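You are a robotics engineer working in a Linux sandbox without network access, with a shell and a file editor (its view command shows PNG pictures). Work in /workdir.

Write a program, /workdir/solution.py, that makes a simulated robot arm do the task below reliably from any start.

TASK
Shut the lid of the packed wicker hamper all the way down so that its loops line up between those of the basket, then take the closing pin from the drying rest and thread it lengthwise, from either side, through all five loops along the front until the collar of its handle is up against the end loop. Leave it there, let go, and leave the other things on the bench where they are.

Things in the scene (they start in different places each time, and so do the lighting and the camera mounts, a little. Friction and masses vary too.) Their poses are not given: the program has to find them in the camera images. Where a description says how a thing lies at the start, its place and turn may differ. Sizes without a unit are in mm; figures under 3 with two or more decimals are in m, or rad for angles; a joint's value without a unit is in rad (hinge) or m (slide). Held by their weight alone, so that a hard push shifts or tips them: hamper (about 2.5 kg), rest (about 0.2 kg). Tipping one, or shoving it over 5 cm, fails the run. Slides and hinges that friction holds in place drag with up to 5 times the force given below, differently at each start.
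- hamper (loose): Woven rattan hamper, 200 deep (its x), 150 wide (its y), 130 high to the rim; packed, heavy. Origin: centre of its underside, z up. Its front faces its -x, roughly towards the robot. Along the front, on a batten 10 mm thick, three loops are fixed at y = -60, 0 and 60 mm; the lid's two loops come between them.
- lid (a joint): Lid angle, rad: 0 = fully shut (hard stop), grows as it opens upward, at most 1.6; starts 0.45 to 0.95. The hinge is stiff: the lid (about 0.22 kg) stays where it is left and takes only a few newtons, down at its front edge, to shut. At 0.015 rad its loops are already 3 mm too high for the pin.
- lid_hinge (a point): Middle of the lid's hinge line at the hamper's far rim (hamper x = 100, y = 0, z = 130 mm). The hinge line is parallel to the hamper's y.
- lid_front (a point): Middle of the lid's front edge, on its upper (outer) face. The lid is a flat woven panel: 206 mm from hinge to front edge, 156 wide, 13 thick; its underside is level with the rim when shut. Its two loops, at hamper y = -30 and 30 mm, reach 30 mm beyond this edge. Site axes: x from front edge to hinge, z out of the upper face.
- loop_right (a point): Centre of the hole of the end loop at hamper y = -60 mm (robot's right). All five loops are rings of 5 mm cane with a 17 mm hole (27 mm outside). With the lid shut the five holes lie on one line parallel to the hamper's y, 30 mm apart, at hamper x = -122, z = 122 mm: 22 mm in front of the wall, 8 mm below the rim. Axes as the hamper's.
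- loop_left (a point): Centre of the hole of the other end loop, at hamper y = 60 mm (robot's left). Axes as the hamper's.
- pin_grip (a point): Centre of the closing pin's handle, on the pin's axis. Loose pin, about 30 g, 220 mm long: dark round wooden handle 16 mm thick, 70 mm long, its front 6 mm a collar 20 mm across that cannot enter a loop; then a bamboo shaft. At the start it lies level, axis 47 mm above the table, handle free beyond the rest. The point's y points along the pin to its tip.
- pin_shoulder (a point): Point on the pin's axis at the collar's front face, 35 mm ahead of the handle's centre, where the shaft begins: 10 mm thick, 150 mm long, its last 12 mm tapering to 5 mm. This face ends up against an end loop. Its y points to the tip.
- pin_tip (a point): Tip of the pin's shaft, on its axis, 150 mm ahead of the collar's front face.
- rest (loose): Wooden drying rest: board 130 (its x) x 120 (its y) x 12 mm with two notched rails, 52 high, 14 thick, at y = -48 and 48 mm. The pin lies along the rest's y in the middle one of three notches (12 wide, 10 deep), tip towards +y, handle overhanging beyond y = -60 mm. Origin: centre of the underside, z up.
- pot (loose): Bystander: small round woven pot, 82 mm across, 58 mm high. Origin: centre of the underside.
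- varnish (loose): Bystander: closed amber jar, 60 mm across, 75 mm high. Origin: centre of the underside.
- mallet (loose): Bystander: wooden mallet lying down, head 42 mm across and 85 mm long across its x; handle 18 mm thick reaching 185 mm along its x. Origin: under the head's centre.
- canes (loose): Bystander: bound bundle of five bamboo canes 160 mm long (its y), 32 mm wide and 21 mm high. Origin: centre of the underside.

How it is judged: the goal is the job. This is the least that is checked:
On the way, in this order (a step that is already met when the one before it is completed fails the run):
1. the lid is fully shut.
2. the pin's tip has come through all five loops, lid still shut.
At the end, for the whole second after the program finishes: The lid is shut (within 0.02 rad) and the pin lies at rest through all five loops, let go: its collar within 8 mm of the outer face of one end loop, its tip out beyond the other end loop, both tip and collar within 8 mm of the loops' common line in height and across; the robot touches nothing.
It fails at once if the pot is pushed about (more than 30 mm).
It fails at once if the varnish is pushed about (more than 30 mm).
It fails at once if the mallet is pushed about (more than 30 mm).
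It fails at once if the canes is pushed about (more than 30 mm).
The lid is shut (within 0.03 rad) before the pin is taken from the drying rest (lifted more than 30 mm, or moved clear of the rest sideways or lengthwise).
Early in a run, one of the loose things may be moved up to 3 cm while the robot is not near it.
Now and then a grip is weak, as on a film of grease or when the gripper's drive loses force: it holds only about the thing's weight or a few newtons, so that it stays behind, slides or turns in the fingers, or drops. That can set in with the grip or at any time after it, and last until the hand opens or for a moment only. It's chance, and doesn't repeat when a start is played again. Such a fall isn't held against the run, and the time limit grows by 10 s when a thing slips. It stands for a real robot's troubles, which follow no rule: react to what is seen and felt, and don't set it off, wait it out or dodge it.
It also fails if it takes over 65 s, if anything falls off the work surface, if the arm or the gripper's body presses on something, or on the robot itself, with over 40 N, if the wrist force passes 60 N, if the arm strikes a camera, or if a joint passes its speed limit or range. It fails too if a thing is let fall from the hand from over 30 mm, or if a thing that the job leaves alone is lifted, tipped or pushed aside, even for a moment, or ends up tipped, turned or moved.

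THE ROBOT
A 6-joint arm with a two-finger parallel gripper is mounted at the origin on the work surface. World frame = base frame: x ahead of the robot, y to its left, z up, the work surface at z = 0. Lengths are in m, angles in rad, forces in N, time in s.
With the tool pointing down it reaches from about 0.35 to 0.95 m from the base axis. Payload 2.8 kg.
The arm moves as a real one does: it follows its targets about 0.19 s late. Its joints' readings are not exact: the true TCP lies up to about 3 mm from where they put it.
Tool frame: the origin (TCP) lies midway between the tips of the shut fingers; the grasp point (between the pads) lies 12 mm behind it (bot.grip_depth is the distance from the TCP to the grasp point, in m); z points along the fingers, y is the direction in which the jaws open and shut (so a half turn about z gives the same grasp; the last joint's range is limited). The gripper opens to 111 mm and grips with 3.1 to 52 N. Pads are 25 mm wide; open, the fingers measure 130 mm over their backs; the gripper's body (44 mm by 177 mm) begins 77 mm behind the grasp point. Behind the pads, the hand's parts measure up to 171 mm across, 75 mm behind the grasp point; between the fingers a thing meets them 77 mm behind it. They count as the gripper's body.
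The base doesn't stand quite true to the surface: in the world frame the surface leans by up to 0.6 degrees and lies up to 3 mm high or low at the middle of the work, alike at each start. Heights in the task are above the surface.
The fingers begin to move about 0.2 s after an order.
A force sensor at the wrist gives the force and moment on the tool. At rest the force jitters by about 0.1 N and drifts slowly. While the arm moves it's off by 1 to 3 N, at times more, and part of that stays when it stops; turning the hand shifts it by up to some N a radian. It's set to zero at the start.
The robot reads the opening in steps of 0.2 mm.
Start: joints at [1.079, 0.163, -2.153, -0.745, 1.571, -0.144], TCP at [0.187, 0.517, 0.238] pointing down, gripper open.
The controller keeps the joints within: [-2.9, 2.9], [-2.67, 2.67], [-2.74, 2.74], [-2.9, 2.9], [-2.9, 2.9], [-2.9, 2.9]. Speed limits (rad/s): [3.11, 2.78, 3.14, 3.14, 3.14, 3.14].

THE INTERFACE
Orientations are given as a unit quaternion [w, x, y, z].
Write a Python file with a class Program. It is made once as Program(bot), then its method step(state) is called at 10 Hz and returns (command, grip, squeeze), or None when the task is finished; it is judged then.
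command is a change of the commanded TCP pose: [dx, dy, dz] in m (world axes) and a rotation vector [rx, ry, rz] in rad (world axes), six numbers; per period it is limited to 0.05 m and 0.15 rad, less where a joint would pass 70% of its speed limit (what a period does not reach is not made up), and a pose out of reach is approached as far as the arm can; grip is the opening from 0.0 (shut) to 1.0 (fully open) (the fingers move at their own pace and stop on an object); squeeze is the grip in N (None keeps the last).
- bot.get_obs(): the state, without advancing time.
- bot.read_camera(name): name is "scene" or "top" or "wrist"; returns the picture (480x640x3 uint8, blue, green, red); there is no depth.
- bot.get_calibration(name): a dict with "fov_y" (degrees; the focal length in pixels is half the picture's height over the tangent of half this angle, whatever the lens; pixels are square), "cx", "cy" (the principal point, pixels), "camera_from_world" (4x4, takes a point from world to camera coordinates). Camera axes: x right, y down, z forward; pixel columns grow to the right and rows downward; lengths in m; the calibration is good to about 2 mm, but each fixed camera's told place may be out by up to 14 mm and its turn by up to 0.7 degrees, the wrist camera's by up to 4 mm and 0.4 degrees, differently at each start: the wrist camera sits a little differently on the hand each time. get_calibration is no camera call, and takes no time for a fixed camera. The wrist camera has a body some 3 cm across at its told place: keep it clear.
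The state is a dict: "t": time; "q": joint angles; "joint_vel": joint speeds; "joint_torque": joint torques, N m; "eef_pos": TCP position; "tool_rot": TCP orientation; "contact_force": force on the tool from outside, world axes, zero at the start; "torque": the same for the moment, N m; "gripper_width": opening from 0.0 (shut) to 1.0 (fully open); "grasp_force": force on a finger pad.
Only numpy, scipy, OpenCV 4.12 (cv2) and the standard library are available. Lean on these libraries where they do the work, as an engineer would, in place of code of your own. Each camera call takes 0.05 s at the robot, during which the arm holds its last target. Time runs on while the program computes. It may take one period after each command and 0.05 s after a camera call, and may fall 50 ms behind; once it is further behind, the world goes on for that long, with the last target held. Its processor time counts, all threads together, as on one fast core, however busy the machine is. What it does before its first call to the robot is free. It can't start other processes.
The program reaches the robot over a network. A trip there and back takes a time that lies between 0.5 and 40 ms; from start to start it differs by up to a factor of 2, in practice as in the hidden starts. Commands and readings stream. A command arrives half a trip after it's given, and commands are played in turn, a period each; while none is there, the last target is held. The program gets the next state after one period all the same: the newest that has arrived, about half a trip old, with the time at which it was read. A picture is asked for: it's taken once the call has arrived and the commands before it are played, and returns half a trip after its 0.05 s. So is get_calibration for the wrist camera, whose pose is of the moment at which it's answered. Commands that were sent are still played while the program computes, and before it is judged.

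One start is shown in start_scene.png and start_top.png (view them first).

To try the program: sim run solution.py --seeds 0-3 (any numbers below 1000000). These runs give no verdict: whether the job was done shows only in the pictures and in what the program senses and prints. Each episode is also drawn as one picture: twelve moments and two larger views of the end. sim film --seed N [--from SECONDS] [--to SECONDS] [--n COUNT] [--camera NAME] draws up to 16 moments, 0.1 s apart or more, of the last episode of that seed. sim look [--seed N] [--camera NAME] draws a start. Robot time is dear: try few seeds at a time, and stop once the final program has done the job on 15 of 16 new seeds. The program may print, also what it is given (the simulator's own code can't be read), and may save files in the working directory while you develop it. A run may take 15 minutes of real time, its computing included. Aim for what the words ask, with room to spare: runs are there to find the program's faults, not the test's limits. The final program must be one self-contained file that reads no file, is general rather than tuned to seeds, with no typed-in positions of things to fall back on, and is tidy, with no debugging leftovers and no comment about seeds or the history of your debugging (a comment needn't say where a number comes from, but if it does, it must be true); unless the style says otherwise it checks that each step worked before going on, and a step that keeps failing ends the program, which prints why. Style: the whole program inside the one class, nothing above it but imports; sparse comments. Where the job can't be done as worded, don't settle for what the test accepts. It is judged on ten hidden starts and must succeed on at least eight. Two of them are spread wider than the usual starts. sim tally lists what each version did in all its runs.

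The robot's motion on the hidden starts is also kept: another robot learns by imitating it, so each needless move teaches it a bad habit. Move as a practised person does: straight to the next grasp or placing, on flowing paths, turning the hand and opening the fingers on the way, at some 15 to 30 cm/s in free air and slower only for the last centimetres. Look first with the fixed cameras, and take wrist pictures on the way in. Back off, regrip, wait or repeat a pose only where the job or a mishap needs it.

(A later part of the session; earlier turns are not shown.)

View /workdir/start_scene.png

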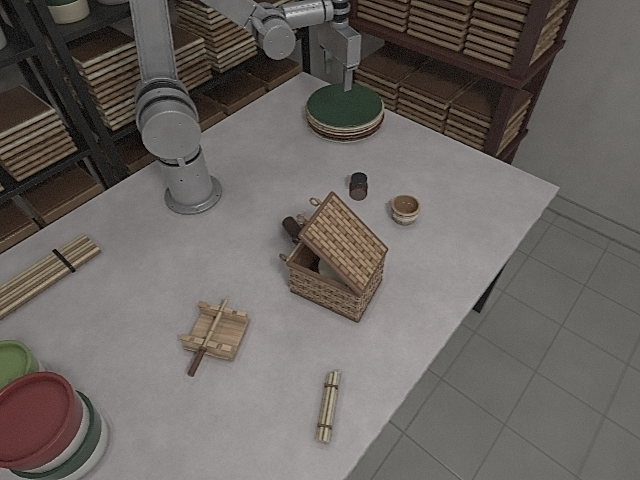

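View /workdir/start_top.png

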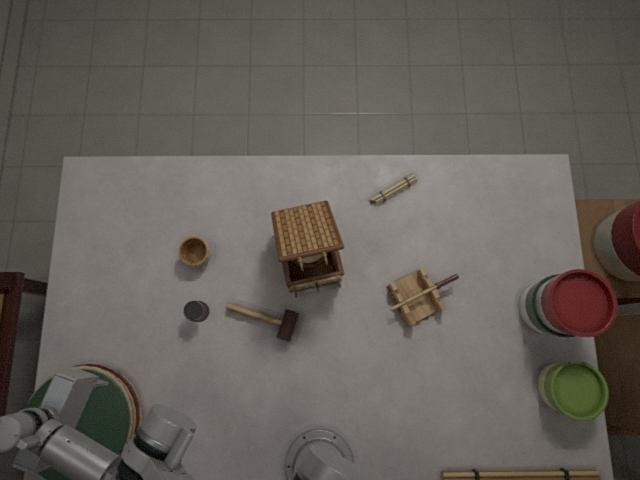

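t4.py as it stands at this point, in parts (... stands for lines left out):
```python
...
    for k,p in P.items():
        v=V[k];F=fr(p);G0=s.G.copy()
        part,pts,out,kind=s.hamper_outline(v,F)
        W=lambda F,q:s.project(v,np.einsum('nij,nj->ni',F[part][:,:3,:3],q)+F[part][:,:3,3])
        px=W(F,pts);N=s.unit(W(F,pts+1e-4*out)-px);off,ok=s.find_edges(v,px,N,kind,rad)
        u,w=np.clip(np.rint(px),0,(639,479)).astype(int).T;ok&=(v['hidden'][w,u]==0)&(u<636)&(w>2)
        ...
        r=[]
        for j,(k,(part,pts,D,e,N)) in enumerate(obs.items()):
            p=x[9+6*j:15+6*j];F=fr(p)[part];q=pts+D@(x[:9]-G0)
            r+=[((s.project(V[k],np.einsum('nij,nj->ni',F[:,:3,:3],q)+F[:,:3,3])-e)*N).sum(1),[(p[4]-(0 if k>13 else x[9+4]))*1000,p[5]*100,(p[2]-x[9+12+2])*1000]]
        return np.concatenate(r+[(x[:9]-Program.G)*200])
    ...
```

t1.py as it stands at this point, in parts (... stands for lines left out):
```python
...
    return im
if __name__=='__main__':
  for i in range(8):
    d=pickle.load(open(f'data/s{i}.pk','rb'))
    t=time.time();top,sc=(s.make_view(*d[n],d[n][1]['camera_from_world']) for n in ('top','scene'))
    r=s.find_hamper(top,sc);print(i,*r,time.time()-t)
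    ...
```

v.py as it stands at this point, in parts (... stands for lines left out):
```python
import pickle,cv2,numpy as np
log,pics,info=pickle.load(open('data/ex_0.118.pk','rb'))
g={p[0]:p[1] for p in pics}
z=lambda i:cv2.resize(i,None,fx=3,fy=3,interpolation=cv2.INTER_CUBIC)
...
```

```bash
cd /workdir; cat > solution.py <<'E'
import itertools

import cv2
import numpy as np
from scipy.ndimage import maximum_filter1d
from scipy.optimize import least_squares
from scipy.spatial.transform import Rotation, Slerp


class Program:
    """Shuts the hamper's lid, then threads the closing pin through its five loops.

    Poses are 4x4 matrices. The hand's frame has its origin at the TCP, x towards the
    wrist camera's side and z back up the fingers, so that a held pin lies along its x.
    Hamper parameters: x, y, z, yaw, lid angle, lean about its own x.
    Pin parameters: x, y, z of the handle's centre, yaw, pitch (positive: tip down).
    """

    class Failure(Exception):
        """The job cannot go on."""

    class Slip(Exception):
        """The pin is no longer held well enough."""

    PERIOD = 0.1
    SPEED = 0.28
    ACCELERATION = 0.9
    LEVER = 0.22  # metres of travel that count as much as one radian of turn
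    STROKE = 0.111
    SQUEEZE = 25.0
    FLIP = np.diag([1.0, -1.0, -1.0, 1.0])
    TIP = 0.185
    NODES = (0.080, 0.135)
    # Hamper y of the handle's centre with the tip at the first loop, and with the collar against it.
    ENTRY, HOME = -0.2475, -0.0975
    # Edges of the left fingertip when wide open, each running with the finger on its right in the picture.
    FINGER_EDGES = (((0.0123, 0.0645, 0.037), (0.0123, 0.0626, 0)),
                    ((0.0123, 0.0626, 0), (0.0123, 0.0585, 0)),
                    ((0.011, 0.0563, 0), (-0.011, 0.0563, 0)),
                    ((-0.011, 0.0563, 0), (-0.011, 0.0563, 0.04)))
    WOOD_EDGE, COLLAR_EDGE, NODE_BAND, DARK_EDGE = range(4)

    def __init__(self, bot):
        self.bot = bot
        self.state = self.command = None
        self.velocity = np.zeros(6)
        self.trim = np.zeros(3)
        self.opening, self.squeeze = self.STROKE, self.SQUEEZE
        self.last_look = -1.0
        self.job = self.run()

    def step(self, state):
        self.state = state
        if self.command is None:
            self.command = self.sent = self.hand_pose(state)
        try:
            self.command = next(self.job)
        except StopIteration:
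            return None
        except self.Failure as reason:
            print(f"Stopped at {state['t']:.1f} s: {reason}")
            return None
        target = self.frame(self.trim) @ self.command
        change, self.sent = self.difference(self.sent, target), target
        return change, self.opening / self.STROKE, self.squeeze

    # ----------------------------------------------------------------- the job

    def run(self):
        self.survey()
        yield from self.shut_lid()
        for _ in range(5):
            try:
                yield from self.pick_pin()
                if not self.in_loops(self.pin):
                    yield from self.carry_pin()
                yield from self.thread_pin()
                if (yield from self.let_go()):
                    print(f"Done at {self.state['t']:.1f} s")
                    return
            except self.Slip as reason:
                print(f"At {self.state['t']:.1f} s {reason}; taking it again")
                yield from self.recover_pin()
        raise self.Failure("the pin could not be threaded in five tries")

    def survey(self):
        top, scene = self.fixed_view("top"), self.fixed_view("scene")
        self.lens = self.bot.get_calibration("wrist")
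        self.mount = self.lens["camera_from_world"] @ self.command
        self.calibrate_wrist(self.bot.read_camera("wrist"))
        self.hamper = self.find_hamper(top, scene)
        self.pin, score = self.find_pin(top, 0.047, (0.6, 0), (0.7, 1.2), np.radians(np.arange(0, 360, 5)))
        if score < 0.9:
            raise self.Failure("the pin is not to be seen on its rest")
        self.pin_slack = (0.004, 0.005)
        self.bench = top

    def shut_lid(self):
        match = 0.0

        def watch():
            nonlocal match
            if self.to_hamper(self.hand_pose(self.state)[:3, 3])[1] < 0.17 and self.due(0.25):
                hamper, quality = self.track_hamper(self.look(), match > 0.6)
                if quality > min(match, 0.6):
                    self.hamper, match = hamper, quality

        def over_lid():
            pose = self.on_lid(self.hamper[4], 0.186, 0.07, 0.02)
            pose[2, 3] = 0.175 + 0.235 * np.sin(self.hamper[4])
            return pose

        self.opening = 0.0
        yield from self.reach(over_lid, blend=0.05, watch=watch)
        yield from self.reach(lambda: self.on_lid(self.hamper[4], 0.186, -0.02, 0.02), 0.17, 0.02, watch)
        if match < 0.55:
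            yield from self.halt()
            self.hamper, match = self.track_hamper(self.look(), False)
            if match < 0.5:
                raise self.Failure("the wrist camera does not find the hamper")
        for extra in (7, 12, 16):
            yield from self.press_lid(extra)
            start = np.r_[self.hamper[:4], 0, 0]
            self.hamper, match = self.fit_hamper(self.look(), start, (0.01, 0.01, 0.004, 0.05, 0.03, 0.004),
                                                 (16, 8, 4, 3, 2))
            touch = self.hand_pose(self.state)[2, 3] - self.hamper[2] - 0.143
            if match > 0.5 and self.hamper[4] < 0.012 and touch < 0.005:
                self.hamper[4] = 0
                self.hamper_from_aside = self.sight_hamper(self.hamper)
                return
            yield from self.reach(self.raised(0.015), 0.1)
            self.hamper, _ = self.track_hamper(self.look(), False)
        raise self.Failure("the lid does not shut")

    def press_lid(self, extra):
        """Follows the lid's arc with the shut fingertips, then presses until the stop is felt."""
        angle, rate, forces = self.hamper[4] + 0.08, 0.4, []
        while angle > 0.021 and self.state["contact_force"][2] < 25:
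            rate = min(rate + 0.1, 0.65, 0.1 + 4 * (angle - 0.02))
            angle = max(angle - rate * self.PERIOD, 0.02)
            # Sliding a little towards the hinge lets friction offset the lid's sideways push.
            yield self.on_lid(angle, 0.182 + 0.008 * np.clip(angle - 0.3, 0, 1), -0.02, 0)
            forces.append(self.state["contact_force"][2])
        limit = np.clip(np.median(forces[-4:] or 0), 2, 14) + extra
        for _ in range(25):
            if self.state["contact_force"][2] > limit:
                break
            yield self.raised(-0.001)
        self.velocity[:] = 0
        yield self.raised(self.hand_pose(self.state)[2, 3] - 0.0012 - self.command[2, 3])

    def pick_pin(self):
        match = 0.0

        def watch():
            nonlocal match
            near = np.linalg.norm(self.hand_pose(self.state)[:2, 3] - lookout()[:2, 3]) < 0.09
            if (near or match) and self.due(0.25):
                pin, quality = self.track_pin(self.look(), match > 0.6)
                if quality > 0.6:
                    self.pin, match = pin, quality

        def lookout():
            pose = self.grasp_pose(0.105)
            pose[:3, 3] += 0.045 * pose[:3, 0]
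            return pose

        self.trim[:] = 0
        self.hand_roll = self.choose_roll()
        if self.command[2, 3] < 0.165:
            yield from self.reach(self.raised(0.19 - self.command[2, 3]), blend=0.03)
        self.opening = 0.028 if self.in_loops(self.pin) else 0.042
        yield from self.reach(lookout, blend=0.035, watch=watch)
        if not match:
            yield from self.reach(lookout)
            yield from self.halt()
            watch()
            if not match:
                raise self.Slip("the pin was not where it had been seen")
        self.hand_roll = self.choose_roll()
        yield from self.reach(lambda: self.grasp_pose(0.03), 0.18, 0.02, watch)
        unloaded = self.state["contact_force"][2]
        for pose in self.reach(self.grasp_pose, 0.04 if self.pin[2] < 0.04 else 0.08):
            if self.state["contact_force"][2] > unloaded + 8:
                yield self.frame((0, 0, 0.001)) @ self.hand_pose(self.state)
                break
            yield pose
        yield from self.grip()

    def grip(self):
        """Shuts the fingers on the handle and measures how the pin lies in them."""
        self.velocity[:] = 0
        self.opening, self.squeeze = 0.0, self.SQUEEZE
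        for _ in range(10):
            width = self.width()
            yield self.command
            if self.width() < 0.022 and width - self.width() < 0.001:
                break
        self.picked_at = self.command
        view = self.look(in_hand=True)
        expected = np.linalg.inv(self.hand_pose(self.state)) @ self.pin_frames(self.pin)[0]
        expected = self.pin_parameters(expected) * (1, 0, 1, 0, 1)
        self.held, quality = self.fit_pin(view, expected, (0.004, 0.002, 0.002, 0.01, 0.004), (8, 4, 3), 0.008)
        if quality < 0.5 or not 0.012 < self.width() < 0.022:
            raise self.Slip("the fingers missed the pin")
        self.held_first = self.held
        self.seen_first, _ = self.fit_pin(view, self.held, (0.004, 0.001, 0.003, 0.005, 0.05), (3, 2))

    def carry_pin(self):
        def watch():
            if self.width() < 0.012 or self.due(0.3):
                self.check_grip()

        # Rise clear of the rest, then draw back if turning the pin could swing its tip into the hamper.
        yield from self.reach(self.raised(max(0.05, 0.1 - self.pin[2])), 0.15, 0.028, watch)
        overlap = self.to_hamper(self.command[:3, 3])[1] - self.ENTRY + 0.03
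        if overlap > 0:
            back = self.frame(-overlap * self.hamper_frames(self.hamper)[0, :3, 1]) @ self.raised(0.03)
            yield from self.reach(back, blend=0.02, watch=watch)
        aside = self.sight_hamper(self.hamper_from_aside)
        if np.linalg.norm((aside - self.hamper_from_aside)[:2]) > 0.006:
            self.hamper[:2] += (aside - self.hamper_from_aside)[:2]
            yield from self.remeasure_hamper()
        yield from self.reach(lambda: self.on_line(self.ENTRY - 0.025), blend=0.004, watch=watch)

    def thread_pin(self):
        for attempt in range(4):
            blocked = yield from self.push_pin()
            self.check_grip()
            depth = self.depth()
            if depth > self.HOME - 0.003:
                return
            if self.held[0] - self.held_first[0] < -0.004 and depth > self.ENTRY + 0.07:
                raise self.Slip("the pin slid back in the fingers")
            if blocked:
                print(f"The pin was stopped {1000 * (self.HOME - depth):.0f} mm short")
                yield from self.reach(lambda: self.on_line(depth - 0.015), 0.06)
                if attempt or depth < self.ENTRY + 0.02:
                    yield from self.reach(lambda: self.on_line(self.ENTRY - 0.025), 0.1)
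                    yield from self.remeasure_hamper()
                    yield from self.reach(lambda: self.on_line(self.ENTRY - 0.025))
        raise self.Failure("the pin does not pass through the loops")

    def push_pin(self):
        """Slides the pin along the loops' line up to its collar; returns whether something stopped it."""
        axis = self.hamper_frames(self.hamper)[0, :3, 1]
        depth = self.depth(self.command)
        forces, speed, lingered = [], 0.0, 0
        while lingered < 2:
            # The first samples give the sensor's zero.
            forces.append(-self.state["contact_force"] @ axis)
            if len(forces) > 3 and forces[-1] - np.median(forces[:5]) > 6:
                self.velocity[:] = 0
                yield self.on_line(self.depth() - 0.001)
                yield self.command
                return True
            if self.width() < 0.012 or (self.ENTRY - 0.02 < depth < self.HOME - 0.02 and self.due(0.45)):
                self.check_grip()
            stray = self.on_line(depth)[:3, 3] - self.hand_pose(self.state)[:3, 3]
            stray -= axis * (stray @ axis)
            if len(forces) > 2:
                self.trim = np.clip(self.trim + 0.15 * np.clip(stray, -0.002, 0.002), -0.002, 0.002)
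            limit = 0.04 if depth < self.ENTRY + 0.015 else 0.08
            speed = min(speed + 0.025, limit, 0.012 + 3 * (self.HOME - depth))
            depth = min(depth + speed * self.PERIOD, self.HOME)
            lingered += depth == self.HOME
            self.velocity[:3] = speed * axis
            yield self.limited(self.on_line(depth))
        self.velocity[:] = 0
        return False

    def let_go(self):
        """Releases the pin, withdraws, and returns whether the pin is seen home in the loops."""
        self.pin = self.pin_parameters(self.hand_pose(self.state) @ self.pin_frames(self.held)[0])
        yield from self.release()
        yield from self.reach(self.raised(0.08), 0.2)
        yield from self.halt(2)
        view = self.look()
        self.pin_slack = (0.004, 0.03)
        self.pin, quality = self.fit_pin(view, self.pin, (0.004, 0.004, 0.003, 0.02, 0.02), (8, 4, 3), 0.03)
        if quality < 0.45:
            raise self.Slip("the pin did not stay in the loops")
        return self.in_loops(self.pin) and self.to_hamper(self.pin[:3])[1] > self.HOME - 0.005

    def release(self):
        self.opening = 0.027
        for _ in range(6):
            yield self.command
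            if self.width() > 0.02:
                break

    # ----------------------------------------------------------------- mishaps

    def check_grip(self):
        """Updates the pin's pose in the hand, and raises Slip if it will not do for threading."""
        view = self.look(in_hand=True)
        if self.width() < 0.012:
            self.held = None
            raise self.Slip("the pin left the fingers")
        hand = self.hand_pose(self.state)
        sigma = (0.006, 0.001, 0.004, 0.005, 0.05)
        start = self.seen_first + self.held - self.held_first
        seen, quality = self.fit_pin(view, start, sigma, (5, 3, 2), 0.003)
        if quality < 0.7:
            starts = [np.r_[start[:4], pitch] for pitch in start[4] + np.array([0, -0.2, 0.2, 0.45, 0.7, 1, 1.3])]
            seen, quality = max([(seen, quality + 0.1)] + [self.fit_pin(view, p, sigma, (10, 5, 3), 0.03)
                                                           for p in starts], key=lambda fit: fit[1])
        if quality < 0.45:
            self.held = None
            raise self.Slip("the pin is not to be seen in the fingers")
        change = seen - self.seen_first
        moved = max(abs(change[0]), abs(change[2] - self.TIP * change[4]) / 1.5) > 0.0015
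        self.held = self.held_first + change * moved
        self.pin = self.pin_parameters(hand @ self.pin_frames(self.held)[0])
        if abs(change[4]) > 0.12 or not -0.014 < self.held[0] < 0.025 or self.held[2] < 0.002:
            raise self.Slip("the pin slipped in the fingers")

    def recover_pin(self):
        yield from self.halt(2)
        if not self.opening:
            if self.width() > 0.012 and not self.in_loops(self.pin):
                yield from self.set_down()
            yield from self.release()
        self.pin_slack = (0.02, 0.15)
        last = self.pin
        u = np.array([np.cos(last[3]), np.sin(last[3]), 0])
        yaw = self.hamper[3] + np.pi / 2
        lookout = self.frame(np.r_[(last[:3] + 0.08 * u)[:2], 0.25], yaw)
        yield from self.reach(self.raised(max(0.17 - self.command[2, 3], 0.05)), blend=0.04)
        self.opening = self.STROKE
        yield from self.reach(lookout)
        for _ in range(3):
            yield from self.halt()
            self.pin, quality = self.search_pin(self.look(), last[:3] + 0.04 * u, 0.5, last)
            if quality > 0.6:
                return
            for name in ("top", "scene"):
                pin, score = self.find_pin(self.fixed_view(name), 0.02, (0.6, 0), (0.7, 1.2),
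                                           np.radians(np.arange(0, 360, 5)))
                if score > 1.2:
                    last, u = pin, np.array([np.cos(pin[3]), np.sin(pin[3]), 0])
                    yield from self.reach(self.frame(np.r_[(pin[:3] + 0.08 * u)[:2], 0.25], yaw))
                    break
        raise self.Failure("the pin is lost")

    def set_down(self):
        """Puts a badly held pin back where it was lifted from, or else lays it on a clear patch."""
        if np.linalg.norm((self.command - self.picked_at)[:2, 3]) < 0.012:
            yield from self.reach(self.picked_at, 0.1)
            return
        yaw = self.hamper[3] + np.pi / 2
        spot = self.clear_patch(yaw)
        droop = np.clip(self.held[4] + 0.2, 0.3, 1.4) if self.held is not None else 1.2
        self.squeeze = 6.0
        yield from self.reach(self.raised(max(0.25 - self.command[2, 3], 0)), blend=0.04)
        for angle in np.linspace(droop, 0, 6):
            pose = self.frame(spot, yaw) @ self.frame(self.TIP * np.array([1 - np.cos(angle), 0, np.sin(angle)]))
            if angle == droop:
                yield from self.reach(self.frame(np.r_[pose[:2, 3], 0.25], yaw), blend=0.03)
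            yield from self.reach(pose, 0.12, 0.015 if angle else 0)
        self.pin = np.r_[spot[:2], 0.01, yaw, 0]

    def clear_patch(self, yaw):
        """The nearest place for the handle where the whole pin and the hand have room."""
        cell = 0.005
        maps, A = self.plan(self.bench, cv2.merge([self.bench["wood"], self.bench["shade"]]), 0.02,
                            (0.6, 0), (0.9, 1.4), cell)
        dark = cv2.morphologyEx(maps[..., 1], cv2.MORPH_BLACKHAT, np.ones((21, 21), np.uint8))
        room = cell * cv2.distanceTransform(np.uint8((maps[..., 0] < 0.5) & (dark < 0.5)), cv2.DIST_L2, 3)
        spots = self.corners(np.arange(0.34, 0.8, 0.02), np.arange(-0.46, 0.2, 0.02), [self.hamper[2] + 0.012])
        along = np.outer(np.linspace(-0.04, 0.19, 9), (np.cos(yaw), np.sin(yaw)))
        i, j = np.int32((spots[:, None, :2] + along - A[:2, 2]) / cell).T
        cost = np.linalg.norm(spots - self.command[:3, 3], axis=1) - 20 * np.minimum(room[j, i].min(0), 0.06)
        usable = (self.to_hamper(spots)[:, 1] < -0.22) & (np.linalg.norm(spots, axis=1) > 0.42)
        return spots[np.argmin(cost + 10 * ~usable)]

    def remeasure_hamper(self):
        """Carries the pin above the loops, where the wrist camera sees them, and back."""
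        clear = self.frame((0, 0, 0.06)) @ self.on_line(self.ENTRY - 0.035)
        above = self.frame((0, 0, 0.06)) @ self.on_line(-0.04)
        self.trim[:] = 0
        yield from self.reach(clear, blend=0.015)
        yield from self.reach(above)
        yield from self.halt()
        hamper, quality = self.fit_hamper(self.look(), self.hamper, (0.02, 0.02, 0.002, 0.1, 0.02, 0.003),
                                          (40, 20, 10, 5, 3, 2))
        if quality < 0.5 or hamper[4] > 0.025:
            raise self.Failure("the shut hamper is not to be seen any more")
        self.hamper = hamper * (1, 1, 1, 1, 0, 1)
        self.hamper_from_aside = self.sight_hamper(self.hamper)
        yield from self.reach(self.frame((0, 0, 0.05)) @ self.on_line(self.ENTRY - 0.035), blend=0.015)

    # ------------------------------------------------------------------ motion

    def reach(self, goal, speed=SPEED, blend=0.0, watch=None):
        """Steers smoothly to a pose, or to a function's latest pose; hands over within `blend` of it."""
        weights = np.repeat([1, self.LEVER], 3)
        for _ in range(100):
            if watch:
                watch()
            gap = self.difference(self.command, goal() if callable(goal) else goal) * weights
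            distance = np.linalg.norm(gap)
            if distance < max(blend, 0.0003):
                return
            braking = 0.7 * np.sqrt(distance + 1.5 * blend)
            change = self.unit(gap) * min(speed, braking, distance / self.PERIOD) - self.velocity
            self.velocity += self.unit(change) * min(np.linalg.norm(change), self.ACCELERATION * self.PERIOD)
            yield self.moved(self.velocity * self.PERIOD / weights)
        raise self.Failure("a move does not come to its end")

    def halt(self, periods=4):
        for _ in range(periods):
            self.velocity *= 0.3
            yield self.moved(self.velocity * self.PERIOD)

    def moved(self, change):
        pose = self.frame(self.command[:3, 3] + change[:3])
        pose[:3, :3] = Rotation.from_rotvec(change[3:]).as_matrix() @ self.command[:3, :3]
        return pose

    def limited(self, pose):
        change = self.difference(self.command, pose)
        return self.moved(change / max(1, np.linalg.norm(change[:3]) / 0.01, np.linalg.norm(change[3:]) / 0.04))

    def raised(self, height):
        return self.frame((0, 0, height)) @ self.command

    def on_lid(self, angle, radius, y, gap):
        """The upright hand with its fingertips `gap` off the lid, `radius` from the hinge."""
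        lid = self.hamper_frames(np.r_[self.hamper[:4], angle, 0])[1]
        tip = self.apply(lid, (-radius, y, 0.013 + 0.007 * np.sin(angle) + gap))
        return self.frame(tip, self.hamper[3] + np.pi / 2)

    def on_line(self, depth):
        """The hand that holds the pin on the loops' line, the handle's centre at hamper y = depth."""
        pin = self.hamper_frames(self.hamper)[0] @ self.frame((-0.122, depth, 0.122), np.pi / 2)
        return pin @ np.linalg.inv(self.pin_frames(self.held)[0])

    def grasp_pose(self, back=0.0, roll=None):
        pitch = np.clip(self.pin[4], -0.35, 0.35) * (abs(self.pin[4]) > 0.06)
        pose = self.frame(self.apply(self.pin_frames(self.pin)[0], (-0.002, 0, 0)), self.pin[3], pitch,
                          self.hand_roll if roll is None else roll)
        on_bench = self.pin[2] - self.hamper[2] < 0.028
        bite = 0.006 - 0.008 * abs(pitch) if on_bench else self.bot.grip_depth
        return pose @ self.frame((0, 0, back - bite))

    def choose_roll(self):
        """The least roll about the pin that keeps the last joint within its range."""
        rolls = (0, 0.1, -0.1) if self.pin[2] < 0.03 else (0, 0.15, -0.15, 0.3, -0.3, 0.45, -0.45, 0.6, -0.6)
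        for roll in rolls:
            if -2.82 < self.last_joint(self.grasp_pose(0, roll)) < 2.82:
                return roll
        raise self.Failure("the pin points where the wrist cannot turn")

    def last_joint(self, hand):
        wrist = self.apply(hand, (0, 0, 0.3))
        base = np.arctan2(wrist[1], wrist[0]) - np.arcsin(0.079 / np.hypot(*wrist[:2]))
        fifth_axis = np.cross((-np.sin(base), np.cos(base), 0), hand[:3, 2])
        return np.arctan2(fifth_axis @ hand[:3, 1], fifth_axis @ hand[:3, 0])

    # ---------------------------------------------------------------- geometry

    @staticmethod
    def frame(pos=(0, 0, 0), yaw=0.0, pitch=0.0, roll=0.0):
        T = np.eye(4)
        T[:3, :3] = Rotation.from_euler("ZYX", (yaw, pitch, roll)).as_matrix()
        T[:3, 3] = pos
        return T

    @staticmethod
    def apply(T, points):
        return np.asarray(points) @ T[:3, :3].T + T[:3, 3]

    @staticmethod
    def difference(a, b):
        return np.r_[b[:3, 3] - a[:3, 3], Rotation.from_matrix(b[:3, :3] @ a[:3, :3].T).as_rotvec()]

    @staticmethod
    def unit(v):
        return v / np.maximum(np.linalg.norm(v, axis=-1, keepdims=True), 1e-12)

    @staticmethod
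    def corners(xs, ys, zs):
        return np.array(list(itertools.product(xs, ys, zs)))

    @staticmethod
    def pin_parameters(T):
        return np.r_[T[:3, 3], np.arctan2(T[1, 0], T[0, 0]), -np.arcsin(np.clip(T[2, 0], -1, 1))]

    def pin_frames(self, p):
        return self.frame(p[:3], p[3], p[4])[None]

    def hamper_frames(self, p):
        body = self.frame(p[:3], p[3], 0, p[5])
        return np.array([body, body @ self.frame((0.1, 0, 0.13), 0, p[4])])

    def hand_pose(self, state):
        T = self.frame(state["eef_pos"])
        T[:3, :3] = Rotation.from_quat(state["tool_rot"], scalar_first=True).as_matrix()
        return T @ self.FLIP

    def to_hamper(self, points):
        return self.apply(np.linalg.inv(self.hamper_frames(self.hamper)[0]), points)

    def depth(self, hand=None):
        hand = self.hand_pose(self.state) if hand is None else hand
        return self.to_hamper(self.apply(hand, self.held[:3]))[1]

    def in_loops(self, pin):
        handle, tip = self.to_hamper(self.apply(self.pin_frames(pin)[0], [(0, 0, 0), (self.TIP, 0, 0)]))
        if not handle[1] < -0.06 < tip[1]:
            return False
        crossing = handle + (tip - handle) * (-0.06 - handle[1]) / (tip[1] - handle[1])
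        return np.linalg.norm(crossing - (-0.122, -0.06, 0.122)) < 0.009

    def width(self):
        return self.state["gripper_width"] * self.STROKE

    # ---------------------------------------------------------------- pictures

    def due(self, interval):
        return self.state["t"] - self.last_look > interval

    def fixed_view(self, name):
        calibration = self.bot.get_calibration(name)
        return self.make_view(self.bot.read_camera(name), calibration, calibration["camera_from_world"])

    def look(self, in_hand=False):
        """A wrist picture with the gripper masked out, in world or hand coordinates."""
        before = self.bot.get_obs()
        view = self.make_view(self.bot.read_camera("wrist"), self.lens, self.mount)
        self.state = self.bot.get_obs()
        self.last_look = self.state["t"]
        for side in (-1, 1):
            for x, ys, zs in ((0.014, (0, 0.012), (-0.002, 0.075)), (0.008, (0, 0.04), (0.067, 0.09))):
                part = self.corners((-x, x), side * (self.width() / 2 + np.array(ys)), zs)
                cv2.fillConvexPoly(view["hidden"], cv2.convexHull(np.int32(self.project(view, part))), 1)
        view["hidden"][int(self.project(view, np.array([0.017, 0, 0.089]))[1]):] = 1
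        if in_hand:
            return view
        # The picture is from the start of the call's 0.05 s.
        share = np.clip(1 - 0.05 / max(self.state["t"] - before["t"], 0.05), 0, 1)
        a, b = self.hand_pose(before), self.hand_pose(self.state)
        hand = a + share * (b - a)
        hand[:3, :3] = Slerp((0, 1), Rotation.from_matrix([a[:3, :3], b[:3, :3]]))(share).as_matrix()
        return {**view, "P": view["P"] @ np.linalg.inv(hand), "eye": self.apply(hand, view["eye"])}

    @staticmethod
    def make_view(picture, lens, camera_from_world):
        f = 240 / np.tan(np.radians(lens["fov_y"]) / 2)
        K = np.array([[f, 0, lens["cx"]], [0, f, lens["cy"]], [0, 0, 1]])
        bgr = cv2.GaussianBlur(picture.astype(np.float32), (0, 0), 0.8)
        b, g, r = cv2.split(bgr)
        total = b + g + r + 30
        red, yellow = (r - g) / total, (g - b) / total
        warmth = (red + yellow)[::8, ::8]
        grey = warmth <= np.median(warmth)
        red -= np.median(red[::8, ::8][grey])
        yellow -= np.median(yellow[::8, ::8][grey])
        return {"P": K @ camera_from_world[:3], "eye": np.linalg.inv(camera_from_world)[:3, 3],
                "bgr": bgr, "red": red, "yellow": yellow, "shade": np.log(total),
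                "wood": np.clip((red + yellow - 0.02) / 0.04, 0, 1), "hidden": np.zeros(b.shape, np.uint8)}

    @staticmethod
    def project(view, points):
        h = points @ view["P"][:, :3].T + view["P"][:, 3]
        return h[..., :2] / np.maximum(h[..., 2:], 1e-3)

    @staticmethod
    def sample(image, pixels):
        return cv2.remap(image, np.float32(pixels), None, cv2.INTER_LINEAR, None, cv2.BORDER_REPLICATE)

    @staticmethod
    def visible(view, pixels):
        u, v = np.moveaxis(np.clip(np.rint(pixels), 0, (639, 479)).astype(int), -1, 0)
        return (u > 2) & (u < 637) & (v > 2) & (v < 477) & (view["hidden"][v, u] == 0)

    @staticmethod
    def plan(view, image, z, centre, size, cell):
        """The picture laid onto the level plane at height z, and the map from its cells to the world."""
        cells = np.rint(np.divide(size, cell))
        A = np.array([[cell, 0, 0], [0, cell, 0], [0, 0, z], [0, 0, 1.0]])
        A[:2, 2] = np.array(centre[:2]) - cell * cells / 2
        flags = cv2.INTER_LINEAR | cv2.WARP_INVERSE_MAP
        shape = (int(cells[0]), int(cells[1]))
        return cv2.warpPerspective(image, view["P"] @ A, shape, None, flags, cv2.BORDER_REPLICATE), A[:3]

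    # ---------------------------------------------------------- finding things

    def calibrate_wrist(self, picture):
        """Corrects the wrist camera's told mount by where the open fingertips appear."""
        view = self.make_view(picture, self.lens, self.mount)
        _, points, out, _ = self.finger_outline(view, None)
        shifts = self.corners(*[np.linspace(-0.006, 0.006, 17)] * 3)
        inner, outer = (self.sample(view["shade"], self.project(view, shifts[:, None] + points + d * out))
                        for d in (-0.0008, 0.0008))
        start = shifts[np.clip(outer - inner, -0.15, 0.15).sum(1).argmax()]
        shift, quality = self.fit(view, lambda p: self.frame(p)[None], self.finger_outline, start,
                                  (0.003,) * 3, (4, 3))
        if quality > 0.5:
            self.mount = self.mount @ self.frame(shift)

    def find_hamper(self, top, scene):
        wood, A = self.plan(top, top["wood"], 0.13, (0.6, 0), (0.6, 1.0), 0.005)
        x, y, _ = A @ np.r_[cv2.minMaxLoc(cv2.GaussianBlur(wood, (0, 0), 12))[3], 1]
        sigma = (0.05, 0.05, 0.002, 0.3, 0.2, 0.002)
        above, quality = self.best(self.fit_hamper(top, (x, y, 0, yaw, 0.7, 0), sigma, (16, 10, 5, 3))
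                                   for yaw in (-0.5, 0, 0.5))
        if quality < 0.4:
            raise self.Failure("the hamper is not to be seen")
        aside, _ = self.best(self.fit_hamper(scene, np.r_[above[:4], lid, 0], sigma, (24, 12, 6, 3))
                             for lid in (0.45, 0.75, 1.05))
        return np.r_[(above + aside)[:2] / 2, 0, (above + aside)[3] / 2, aside[4], 0]

    def track_hamper(self, view, locked):
        sigma = (0.02, 0.02, 0.002, 0.1, 0.1, 0.003)
        return self.best(self.fit_hamper(view, self.hamper + (0, 0, 0, 0, change, 0), sigma, radii)
                         for change, radii in ([(0, (24, 10, 5, 3))] if locked else
                                               [(c, (60, 30, 12, 5, 3)) for c in (-0.07, 0.07)]))

    def sight_hamper(self, start):
        """The shut hamper as the scene camera has it; only changes in this count."""
        sigma = (0.03, 0.03, 0.0002, 0.1, 0.001, 0.001)
        return self.fit_hamper(self.fixed_view("scene"), start, sigma, (20, 10, 5, 3))[0]

    def track_pin(self, view, locked):
        height, pitch = self.pin_slack
        sigma = (0.005, 0.005, height, 0.05, pitch)
        fit = self.fit_pin(view, self.pin, sigma, (10, 5, 3), 0.012)
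        if locked and fit[1] > 0.6:
            return fit
        yaws = self.pin[3] + np.radians(np.arange(-25, 26, 2.5))
        pin, score = self.find_pin(view, self.pin[2], self.pin, (0.14, 0.14), yaws)
        if score < 0.8:
            return fit
        return self.best([fit, self.fit_pin(view, np.r_[pin[:4], self.pin[4]], sigma, (12, 6, 3), 0.012)])

    def search_pin(self, view, centre, size, last):
        """Looks for a pin that may lie on the bench, lean on something or hang in the loops."""
        sigma = (0.01, 0.01, 0.02, 0.1, 0.15)
        starts = [last]
        for z in (0.01, 0.05, 0.11):
            pin, score = self.find_pin(view, z, centre, (size, size), np.radians(np.arange(0, 360, 4)))
            if score > 0.8:
                starts += [np.r_[pin[:4], pitch] for pitch in (0, -0.3, 0.3)]
        return self.best(self.fit_pin(view, p, sigma, (12, 6, 3, 2), 0.015) for p in starts)

    def find_pin(self, view, z, centre, size, yaws):
        """Searches a level plane for a dark reddish handle with a yellow shaft ahead of it."""
        cell, margin = 0.002, 90
        maps, A = self.plan(view, cv2.merge([view["shade"], view["red"], view["yellow"]]), z, centre,
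                            np.add(size, 2 * margin * cell), cell)
        shade, red, yellow = cv2.split(cv2.GaussianBlur(maps, (0, 0), 1))
        dark = cv2.morphologyEx(shade, cv2.MORPH_BLACKHAT, np.ones((13, 13), np.uint8))
        likely = (dark > 0.2) & (red > 0.02) & (red > yellow)
        cells = np.argwhere(likely[margin:-margin:2, margin:-margin:2])[:, ::-1] * 2 + margin
        places = np.c_[cells, np.ones(len(cells))] @ A.T
        # The hamper's frame has the handle's colour.
        pixels = self.project(view, places)
        covered = view["hidden"].copy()
        for T, box in zip(self.hamper_frames(self.hamper), (((-0.11, 0.11), (-0.085, 0.085), (0, 0.13)),
                                                            ((-0.215, 0.01), (-0.088, 0.088), (0, 0.013)))):
            outline = np.int32(np.clip(self.project(view, self.apply(T, self.corners(*box))), -9999, 9999))
            cv2.fillConvexPoly(covered, cv2.convexHull(outline), 1)
        keep = self.visible({"hidden": covered}, pixels)
        cells, places = cells[keep], places[keep]
        if not len(cells):
            return None, 0.0
        u = np.c_[np.cos(yaws), np.sin(yaws)]

        def take(image, along, across):
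            grid = cells + (np.multiply.outer(along, u) + across * u[:, ::-1] * (-1, 1))[:, :, None] / cell
            return self.sample(image, grid.reshape(-1, len(cells), 2)).reshape(grid.shape[:3])

        handle, shaft = np.linspace(-0.027, 0.027, 4), np.linspace(0.05, 0.165, 6)
        tone = take(shade, handle, 0)
        flanks = np.minimum(take(shade, handle, 0.015), take(shade, handle, -0.015)) - tone
        ends = take(shade, np.array([-0.042, 0.044]), 0) - tone.mean(0)
        bamboo = take(yellow, shaft, 0)
        score = (np.clip(flanks, -0.4, 0.4).mean(0) + 0.6 * np.clip(ends, -0.4, 0.4).mean(0)
                 + 6 * np.clip(take(red, handle, 0), 0, 0.04).mean(0) + 10 * np.clip(bamboo, 0, 0.04).mean(0)
                 + 8 * np.clip(bamboo - take(red, shaft, 0), -0.03, 0.03).mean(0))
        i, j = np.unravel_index(score.argmax(), score.shape)
        return np.r_[places[j], yaws[i], 0], score[i, j]

    # --------------------------------------------------------- outline fitting

    @staticmethod
    def best(fits):
        return max(fits, key=lambda fit: fit[1])

    def fit_hamper(self, view, start, sigma, radii):
        return self.fit(view, self.hamper_frames, self.hamper_outline, start, sigma, radii)

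    def fit_pin(self, view, start, sigma, radii, slide=0.0):
        """Fits the pin, after sliding it by up to `slide` to where its ends, collar and nodes match."""
        start = np.array(start, float)
        if slide:
            T = self.pin_frames(start)[0]
            _, points, out, kind = self.pin_outline(view, T[None])
            across = out[:, 0] != 0
            step = np.linalg.norm(view["eye"] - start[:3]) / 450
            shifts = np.arange(-slide - 4 * step, slide + 4.5 * step, step)
            pixels = self.project(view, self.apply(T, points[across, None] + shifts[:, None] * out[across, None]))
            score = self.edge_scores(view, pixels, kind[across])[1] * self.visible(view, pixels)[:, 4:-4]
            score = np.where(out[across, :1] > 0, score, score[:, ::-1])
            total = (maximum_filter1d(score, 7, axis=1) + 0.3 * score).sum(0)
            start[:3] += shifts[4 + total.argmax()] * T[:3, 0]
        return self.fit(view, self.pin_frames, self.pin_outline, start, sigma, radii)

    def fit(self, view, frames_of, outline, start, sigma, radii):
        """Fits a model's outline to a picture; returns its parameters and the share that matches."""
        p, sigma = np.array(start, float), np.array(sigma)
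        for radius in radii:
            frames = frames_of(p)
            part, points, out, kind = outline(view, frames)

            def pixels(frames, points):
                T = frames[part]
                return self.project(view, np.einsum("nij,nj->ni", T[:, :3, :3], points) + T[:, :3, 3])

            def loss(z):
                """Cauchy weights for the edges, plain squares for the prior."""
                rho = np.array([np.log1p(z), 1 / (1 + z), 0 * z])
                rho[0, -len(p):], rho[1, -len(p):] = z[-len(p):], 1
                return rho

            px = pixels(frames, points)
            seen = self.visible(view, px)
            if seen.sum() < 20:
                return p, 0.0
            normals = self.unit(pixels(frames, points + 1e-4 * out) - px)
            offsets, found = self.find_edges(view, px, normals, kind, radius)
            use = seen & found
            slopes = np.array([((pixels(frames_of(p + 1e-5 * e), points) - px) * normals).sum(1) / 1e-5
                               for e in np.eye(len(p))]).T
            A = np.vstack([slopes[use] * sigma, np.eye(len(p))])
            b = np.r_[offsets[use], (start - p) / sigma]
            result = least_squares(lambda d: A @ d - b, np.zeros(len(p)), lambda d: A.copy(), loss=loss,
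                                   f_scale=max(radius / 6, 0.5), max_nfev=12, ftol=1e-3)
            p = p + result.x * sigma
        return p, (abs(result.fun[:use.sum()]) < 1).sum() / seen.sum()

    def edge_scores(self, view, pixels, kind):
        """Edge strength along rows of pixels that run outwards, and its likeness to each row's kind."""
        bgr, wood, red, yellow, shade = (self.sample(view[name], pixels)
                                         for name in ("bgr", "wood", "red", "yellow", "shade"))
        slope = np.linalg.norm(bgr[:, 5:-3] - bgr[:, 3:-5], axis=2)
        band = 1000 * np.clip(red[:, 4:-4] - np.maximum(red[:, :-8], red[:, 8:]), 0, 0.04)
        strength = np.where(kind[:, None] == self.NODE_BAND, band, slope)
        inside = np.choose(kind[:, None], (wood, np.clip((red - yellow) / 0.03, -0.7, 0.3), 0 * red, -5 * shade))
        step = np.where(kind[:, None] == self.NODE_BAND, 0.6, np.clip(inside[:, 2:-6] - inside[:, 8:], 0, 1))
        return strength, np.sqrt(strength) * (0.2 + step)

    def find_edges(self, view, px, normals, kind, radius):
        """The best edge along each normal: its offset in pixels, and whether there is one."""
        t = np.arange(-radius - 4, radius + 5)
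        strength, score = self.edge_scores(view, px[:, None] + t[:, None] * normals[:, None], kind)
        t = t[4:-4]
        score = score * (1 - 0.4 * (t / radius) ** 2)
        peak = (strength[:, 1:-1] >= strength[:, :-2]) & (strength[:, 1:-1] > strength[:, 2:])
        i, k = np.arange(len(px)), np.argmax(score[:, 1:-1] * peak, axis=1) + 1
        left, mid, right = strength[i, k - 1], strength[i, k], strength[i, k + 1]
        shift = 0.5 * (left - right) / np.minimum(left - 2 * mid + right, -1e-6)
        return t[k] + np.clip(shift, -1, 1), peak[i, k - 1] & (mid > 9)

    def hamper_outline(self, view, frames):
        """Silhouette samples of the hamper, built of rounded convex solids: (part, corners, radius)."""
        solids = [(0, self.corners((-0.098, 0.098), (-0.074, 0.074), (0.004, 0.126)), 0.004),
                  (1, self.corners((-0.2015, -0.0035), (-0.0743, 0.0743), (0.0056,)), 0.0065)]
        distance = np.linalg.norm(view["eye"] - frames[1, :3, 3])
        if distance < 0.55:
            a = np.arange(10) * np.pi / 5
            ring = 0.0105 * np.c_[np.cos(a), 0 * a, np.sin(a)]
            solids += [(0, ring + (-0.122, y, 0.122), 0.0025) for y in (-0.06, 0, 0.06)]
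            solids += [(1, ring + (-0.222, y, -0.008), 0.0025) for y in (-0.03, 0.03)]
        samples, hulls = [], []
        for k, (part, vertices, radius) in enumerate(solids):
            T = frames[part]
            px = np.float32(self.project(view, self.apply(T, vertices)))
            i = cv2.convexHull(px, returnPoints=False)[:, 0]
            j = np.roll(i, -1)
            hulls.append((px[i], self.unit((px[j] - px[i])[:, ::-1] * (1, -1))))
            spacing = 12 if k < 2 and distance < 0.55 else 5
            counts = np.minimum(np.linalg.norm(px[j] - px[i], axis=1) / spacing, 30).astype(int)
            edge = np.repeat(np.arange(len(i)), counts)
            t = np.concatenate([(np.arange(n) + 0.5) / max(n, 1) for n in counts])
            along = (vertices[j] - vertices[i])[edge]
            points = vertices[i][edge] + t[:, None] * along
            out = self.unit(np.cross(along, points - self.apply(np.linalg.inv(T), view["eye"])))
            points = points + radius * out
            samples.append((np.full(len(t), part), points, out, np.full(len(t), k),
                            self.project(view, self.apply(T, points))))
        part, points, out, solid, px = map(np.concatenate, zip(*samples))
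        keep = np.ones(len(px), bool)
        for k, (starts, normals) in enumerate(hulls):
            outside = (px @ normals.T - (starts * normals).sum(1)).max(1)
            keep &= (solid == k) | (outside > 420 * (solids[k][2] + 0.003) / distance)
        return part[keep], points[keep], out[keep], np.full(keep.sum(), self.WOOD_EDGE)

    def pin_outline(self, view, frames):
        """Samples on the pin's flanks, its two ends, its collar's face and its bamboo nodes."""
        eye = self.apply(np.linalg.inv(frames[0]), view["eye"])
        x, up = np.array([1.0, 0, 0]), self.unit(eye * (0, 1, 1))
        side = np.cross(up, x)
        flanks = ([(a, 0.008) for a in np.linspace(-0.029, 0.025, 10)] + [(0.031, 0.01), (0.033, 0.01)]
                  + [(a, 0.005) for a in np.arange(0.040, 0.172, 0.006)] + [(0.179, 0.00375)])
        rows = [(a * x + s * r * side, s * side, self.WOOD_EDGE) for a, r in flanks for s in (-1, 1)]
        across = [(-0.0345, 0.007 if eye[0] > -0.035 else -0.007, -1, self.WOOD_EDGE),
                  (0.035, 0.005 if eye[0] > 0.035 else 0.01, 1, self.COLLAR_EDGE),
                  (self.TIP, 0.0025 if eye[0] < self.TIP else -0.0025, 1, self.WOOD_EDGE)]
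        for a, r, s, kind in across + [(a, 0.0053, 1, self.NODE_BAND) for a in self.NODES]:
            rows += [(a * x + r * (np.cos(b) * up + np.sin(b) * side), s * x, kind)
                     for b in np.linspace(-0.3, 0.3, 5)]
        points, out, kind = map(np.array, zip(*rows))
        return np.zeros(len(rows), int), points, out, kind

    def finger_outline(self, view, frames):
        """Samples on the outline of the two fingertips, wide open."""
        rows = []
        for (a, b), s, t in itertools.product(self.FINGER_EDGES, (1, -1), np.linspace(0.15, 0.85, 6)):
            a, b = np.multiply((a, b), (1, s, 1))
            rows.append((a + t * (b - a), s * self.unit(np.cross(b - a, a - view["eye"]))))
        points, out = map(np.array, zip(*rows))
        return np.zeros(len(rows), int), points, out, np.full(len(rows), self.DARK_EDGE)
E
cat > off.py <<'E'
import pickle,time,glob,cv2,numpy as np
from solution import *
np.set_printoptions(precision=4,suppress=True,linewidth=190)
class Bot:
    grip_depth=.0115
    def set(b,im,a,c): b.im,b.q=im,[a,c]
    def get_obs(b): return b.q.pop(0)
    def read_camera(b,n): return b.im
class D(Program):
    def find_edges(s,view,px,n,kind,r):
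        o,f=super().find_edges(view,px,n,kind,r); m=s.visible(view,px); s.dbg=(px[m],(px+n*o[:,None])[m&f],np.where(m&f,o,np.nan),kind); return o,f
    def fit(s,*a):
        s.last=super().fit(*a); return s.last
s=D(Bot())
def look(p,h=False): s.bot.set(*p[1:4]); return s.look(h)
def draw(im,z=2):
    im=cv2.resize(im,None,fx=z,fy=z,interpolation=cv2.INTER_CUBIC)
    for P,c in zip(s.dbg[:2],((0,255,0),(0,0,255))):
        for p in P: cv2.circle(im,tuple(np.round(p*z+(z-1)/2).astype(int)),1,c,-1)
    return im
def sheet(T,n,f='a.png'):
    T=list(T)
    while len(T)%n: T.append(T[0]*0)
    cv2.imwrite(f,np.vstack([np.hstack(T[i:i+n]) for i in range(0,len(T),n)]))
E
cat > t5.py <<'E'
from off import *
O=[];R=[];T=[]
for i in range(8):
    d=pickle.load(open(f'data/s{i}.pk','rb'));s.lens=cal=d['wrist'][1];s.mount=cal['camera_from_world']@s.hand_pose(d['st'])
    s.calibrate_wrist(d['wrist'][0]);print(s.last[0]*1000,s.last[1]);O.append(s.last[0]);R.append(s.dbg[2].reshape(4,2,6))
    im=draw(d['wrist'][0],3);T.append(np.hstack([im[800:1250,450:690],im[800:1250,1350:1590]]))
    top,sc=(s.make_view(*d[n],d[n][1]['camera_from_world']) for n in ('top','scene'))
    s.hamper=s.find_hamper(top,sc);print('    ',s.hamper,s.find_pin(top,.047,(.6,0),(.7,1.2),np.radians(np.arange(0,360,5))))
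print(np.mean(O,0)*1000,np.nanmedian(R,0).round(1));sheet(T,4)
log,pics,info=pickle.load(open('data/ex_0.118.pk','rb'))
print([(round(s.last_joint(s.hand_pose(st)),3),st['q'][5].round(3)) for st,c in log[::40]])
s.lens=info['cal'];s.mount=info['mount']@s.FLIP;s.calibrate_wrist(pics[0][1])
rng=np.random.default_rng(0)
for k in (9,11,12,13):
    v=look(pics[k]);o=[]
    for n in range(20):
        s.hamper=np.r_[.598,.1253,0,.044,.5,0]+rng.uniform(-1,1,6)*[.035,.035,0,.08,.1,0];t=time.time();p,q=s.track_hamper(v,False);o.append(np.r_[p,q,time.time()-t])
    o=np.array(o);print(k,np.median(o,0),'bad',o[(abs(o[:,4]-.5)>.03)|(abs(o[:,0]-.598)>.004)][:,6])
s.hamper=np.r_[.598,.1253,0,.044,0,0];s.pin_slack=(.004,.005)
for k in range(22,30):
    v=look(pics[k]);o=[]
    for n in range(20):
        s.pin=np.r_[.563,-.39,.047,1.925,0]+rng.uniform(-1,1,5)*[.04,.04,0,.15,0];t=time.time();p,q=s.track_pin(v,False);o.append(np.r_[p,q,time.time()-t])
    o=np.array(o);print(k,np.median(o,0),o.std(0))
E
OMP_NUM_THREADS=1 python3 t5.py
```

View /workdir/a.png

```text
[-3.6171 -2.0494  0.1361] 0.75
     [ 0.5894  0.0978  0.     -0.3032  0.9048  0.    ] (array([ 0.586 , -0.236 ,  0.047 ,  2.0944,  0.    ]), np.float32(1.3000381))
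[-4.7098 -1.8748 -1.5305] 0.6458333333333334
     [ 0.607   0.1159  0.     -0.2529  0.7626  0.    ] (array([ 0.502 , -0.364 ,  0.047 ,  1.3963,  0.    ]), np.float32(1.4718086))
[-1.0951 -1.0772  0.8742] 0.7708333333333334
     [0.5803 0.1286 0.     0.0415 0.4646 0.    ] (array([ 0.57  , -0.408 ,  0.047 ,  1.9199,  0.    ]), np.float32(1.4354821))
[-2.8341  1.6172  0.0519] 0.8333333333333334
     [0.609  0.099  0.     0.2739 0.6279 0.    ] (array([ 0.486 , -0.408 ,  0.047 ,  1.5708,  0.    ]), np.float32(1.4998302))
[-0.4954 -1.2012 -3.7006] 0.8541666666666666
     [ 0.5933  0.0242  0.     -0.2518  0.8071  0.    ] (array([ 0.514 , -0.384 ,  0.047 ,  1.9199,  0.    ]), np.float32(1.515542))
[ 1.1062 -2.0688 -3.0376] 0.6875
     [ 0.5656  0.0832  0.     -0.1256  0.5295  0.    ] (array([ 0.514 , -0.376 ,  0.047 ,  0.8727,  0.    ]), np.float32(1.4025595))
[-1.3325 -2.2547  2.3326] 0.8125
     [ 0.5721  0.1758  0.     -0.0718  0.9506  0.    ] (array([ 0.482 , -0.248 ,  0.047 ,  1.7453,  0.    ]), np.float32(1.4052982))
[-1.4846 -0.035   0.1159] 0.8125
     [ 0.5767  0.0588  0.     -0.1676  0.6568  0.    ] (array([ 0.498 , -0.428 ,  0.047 ,  2.0071,  0.    ]), np.float32(1.4224945))
[-1.8078 -1.118  -0.5948] [[[ 0.7  0.7  0.6  0.5  0.3  0.3]
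  [ 0.2  0.2 -0.  -0.  -0.1 -0.2]]

 [[-0.3 -0.3 -0.3 -0.2 -0.2 -0.7]
  [ 0.4  0.5  0.5  0.4  0.1  0.3]]

 [[ 0.   0.   0.   0.1  0.1  0.1]
  [ 0.3 -0.9  0.1 -0.8  0.  -0.9]]

 [[ 1.7  1.8  1.9  1.9  1.9  2. ]
  [ 0.7  0.7  0.5  0.7  0.8  0.8]]]
[(np.float64(-0.144), np.float64(-0.144)), (np.float64(-1.34), np.float64(-1.34)), (np.float64(-1.583), np.float64(-1.583)), (np.float64(-1.583), np.float64(-1.583)), (np.float64(-2.411), np.float64(-2.411))]
9 [0.5978 0.1254 0.0037 0.0488 0.5513 0.0005 0.7807 0.0411] bad [0.7222 0.8333 0.8462 0.7407 0.6471 0.75   0.7358 0.6471 0.8269 0.6863 0.6471 0.8    0.7407 0.8519 0.7925 0.8491]
11 [0.5975 0.1254 0.0039 0.0488 0.5803 0.0004 0.7969 0.0424] bad [0.7969 0.7969 0.8125 0.8125 0.6935 0.7812 0.7969 0.6774 0.8    0.7969 0.7969 0.697  0.7969 0.6935 0.8235 0.7969 0.8281 0.8226 0.7969]
12 [ 0.5984  0.1247  0.0032  0.0447  0.4924 -0.0002  0.7732  0.0419] bad [0.6486 0.5938]
13 [ 0.5981  0.1241  0.0028  0.0431  0.4987 -0.0057  0.8087  0.0401] bad [0.2308 0.403  0.3942]
22 [ 0.5565 -0.3762  0.0471  1.9261 -0.      0.4238  0.0191] [0.0035 0.0129 0.0015 0.0322 0.0005 0.1343 0.002 ]
23 [ 0.5632 -0.3913  0.0502  1.9259  0.0027  0.8105  0.0202] [0.0001 0.0002 0.0004 0.0003 0.0003 0.0082 0.0022]
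24 [ 0.5633 -0.3909  0.0501  1.9254  0.0025  0.7842  0.0215] [0.0001 0.0001 0.0004 0.0003 0.     0.0053 0.0011]
25 [ 0.5631 -0.3904  0.0517  1.9254  0.0022  0.8526  0.021 ] [0.0001 0.0003 0.001  0.0002 0.0002 0.0465 0.0017]
26 [ 0.5632 -0.3903  0.0519  1.926   0.0022  0.8263  0.0213] [0.0002 0.0003 0.0011 0.0001 0.0004 0.0508 0.0015]
27 [ 0.5636 -0.3908  0.0509  1.9262  0.0022  0.8523  0.0189] [0.     0.     0.     0.0003 0.     0.0124 0.0017]
28 [ 0.5637 -0.3898  0.0521  1.9278  0.0008  0.8028  0.0202] [0.0001 0.     0.     0.0011 0.     0.0168 0.0011]
29 [ 0.5638 -0.3897  0.0519  1.9278  0.0005  0.7302  0.0198] [0.     0.     0.     0.0001 0.     0.0079 0.0014]
```

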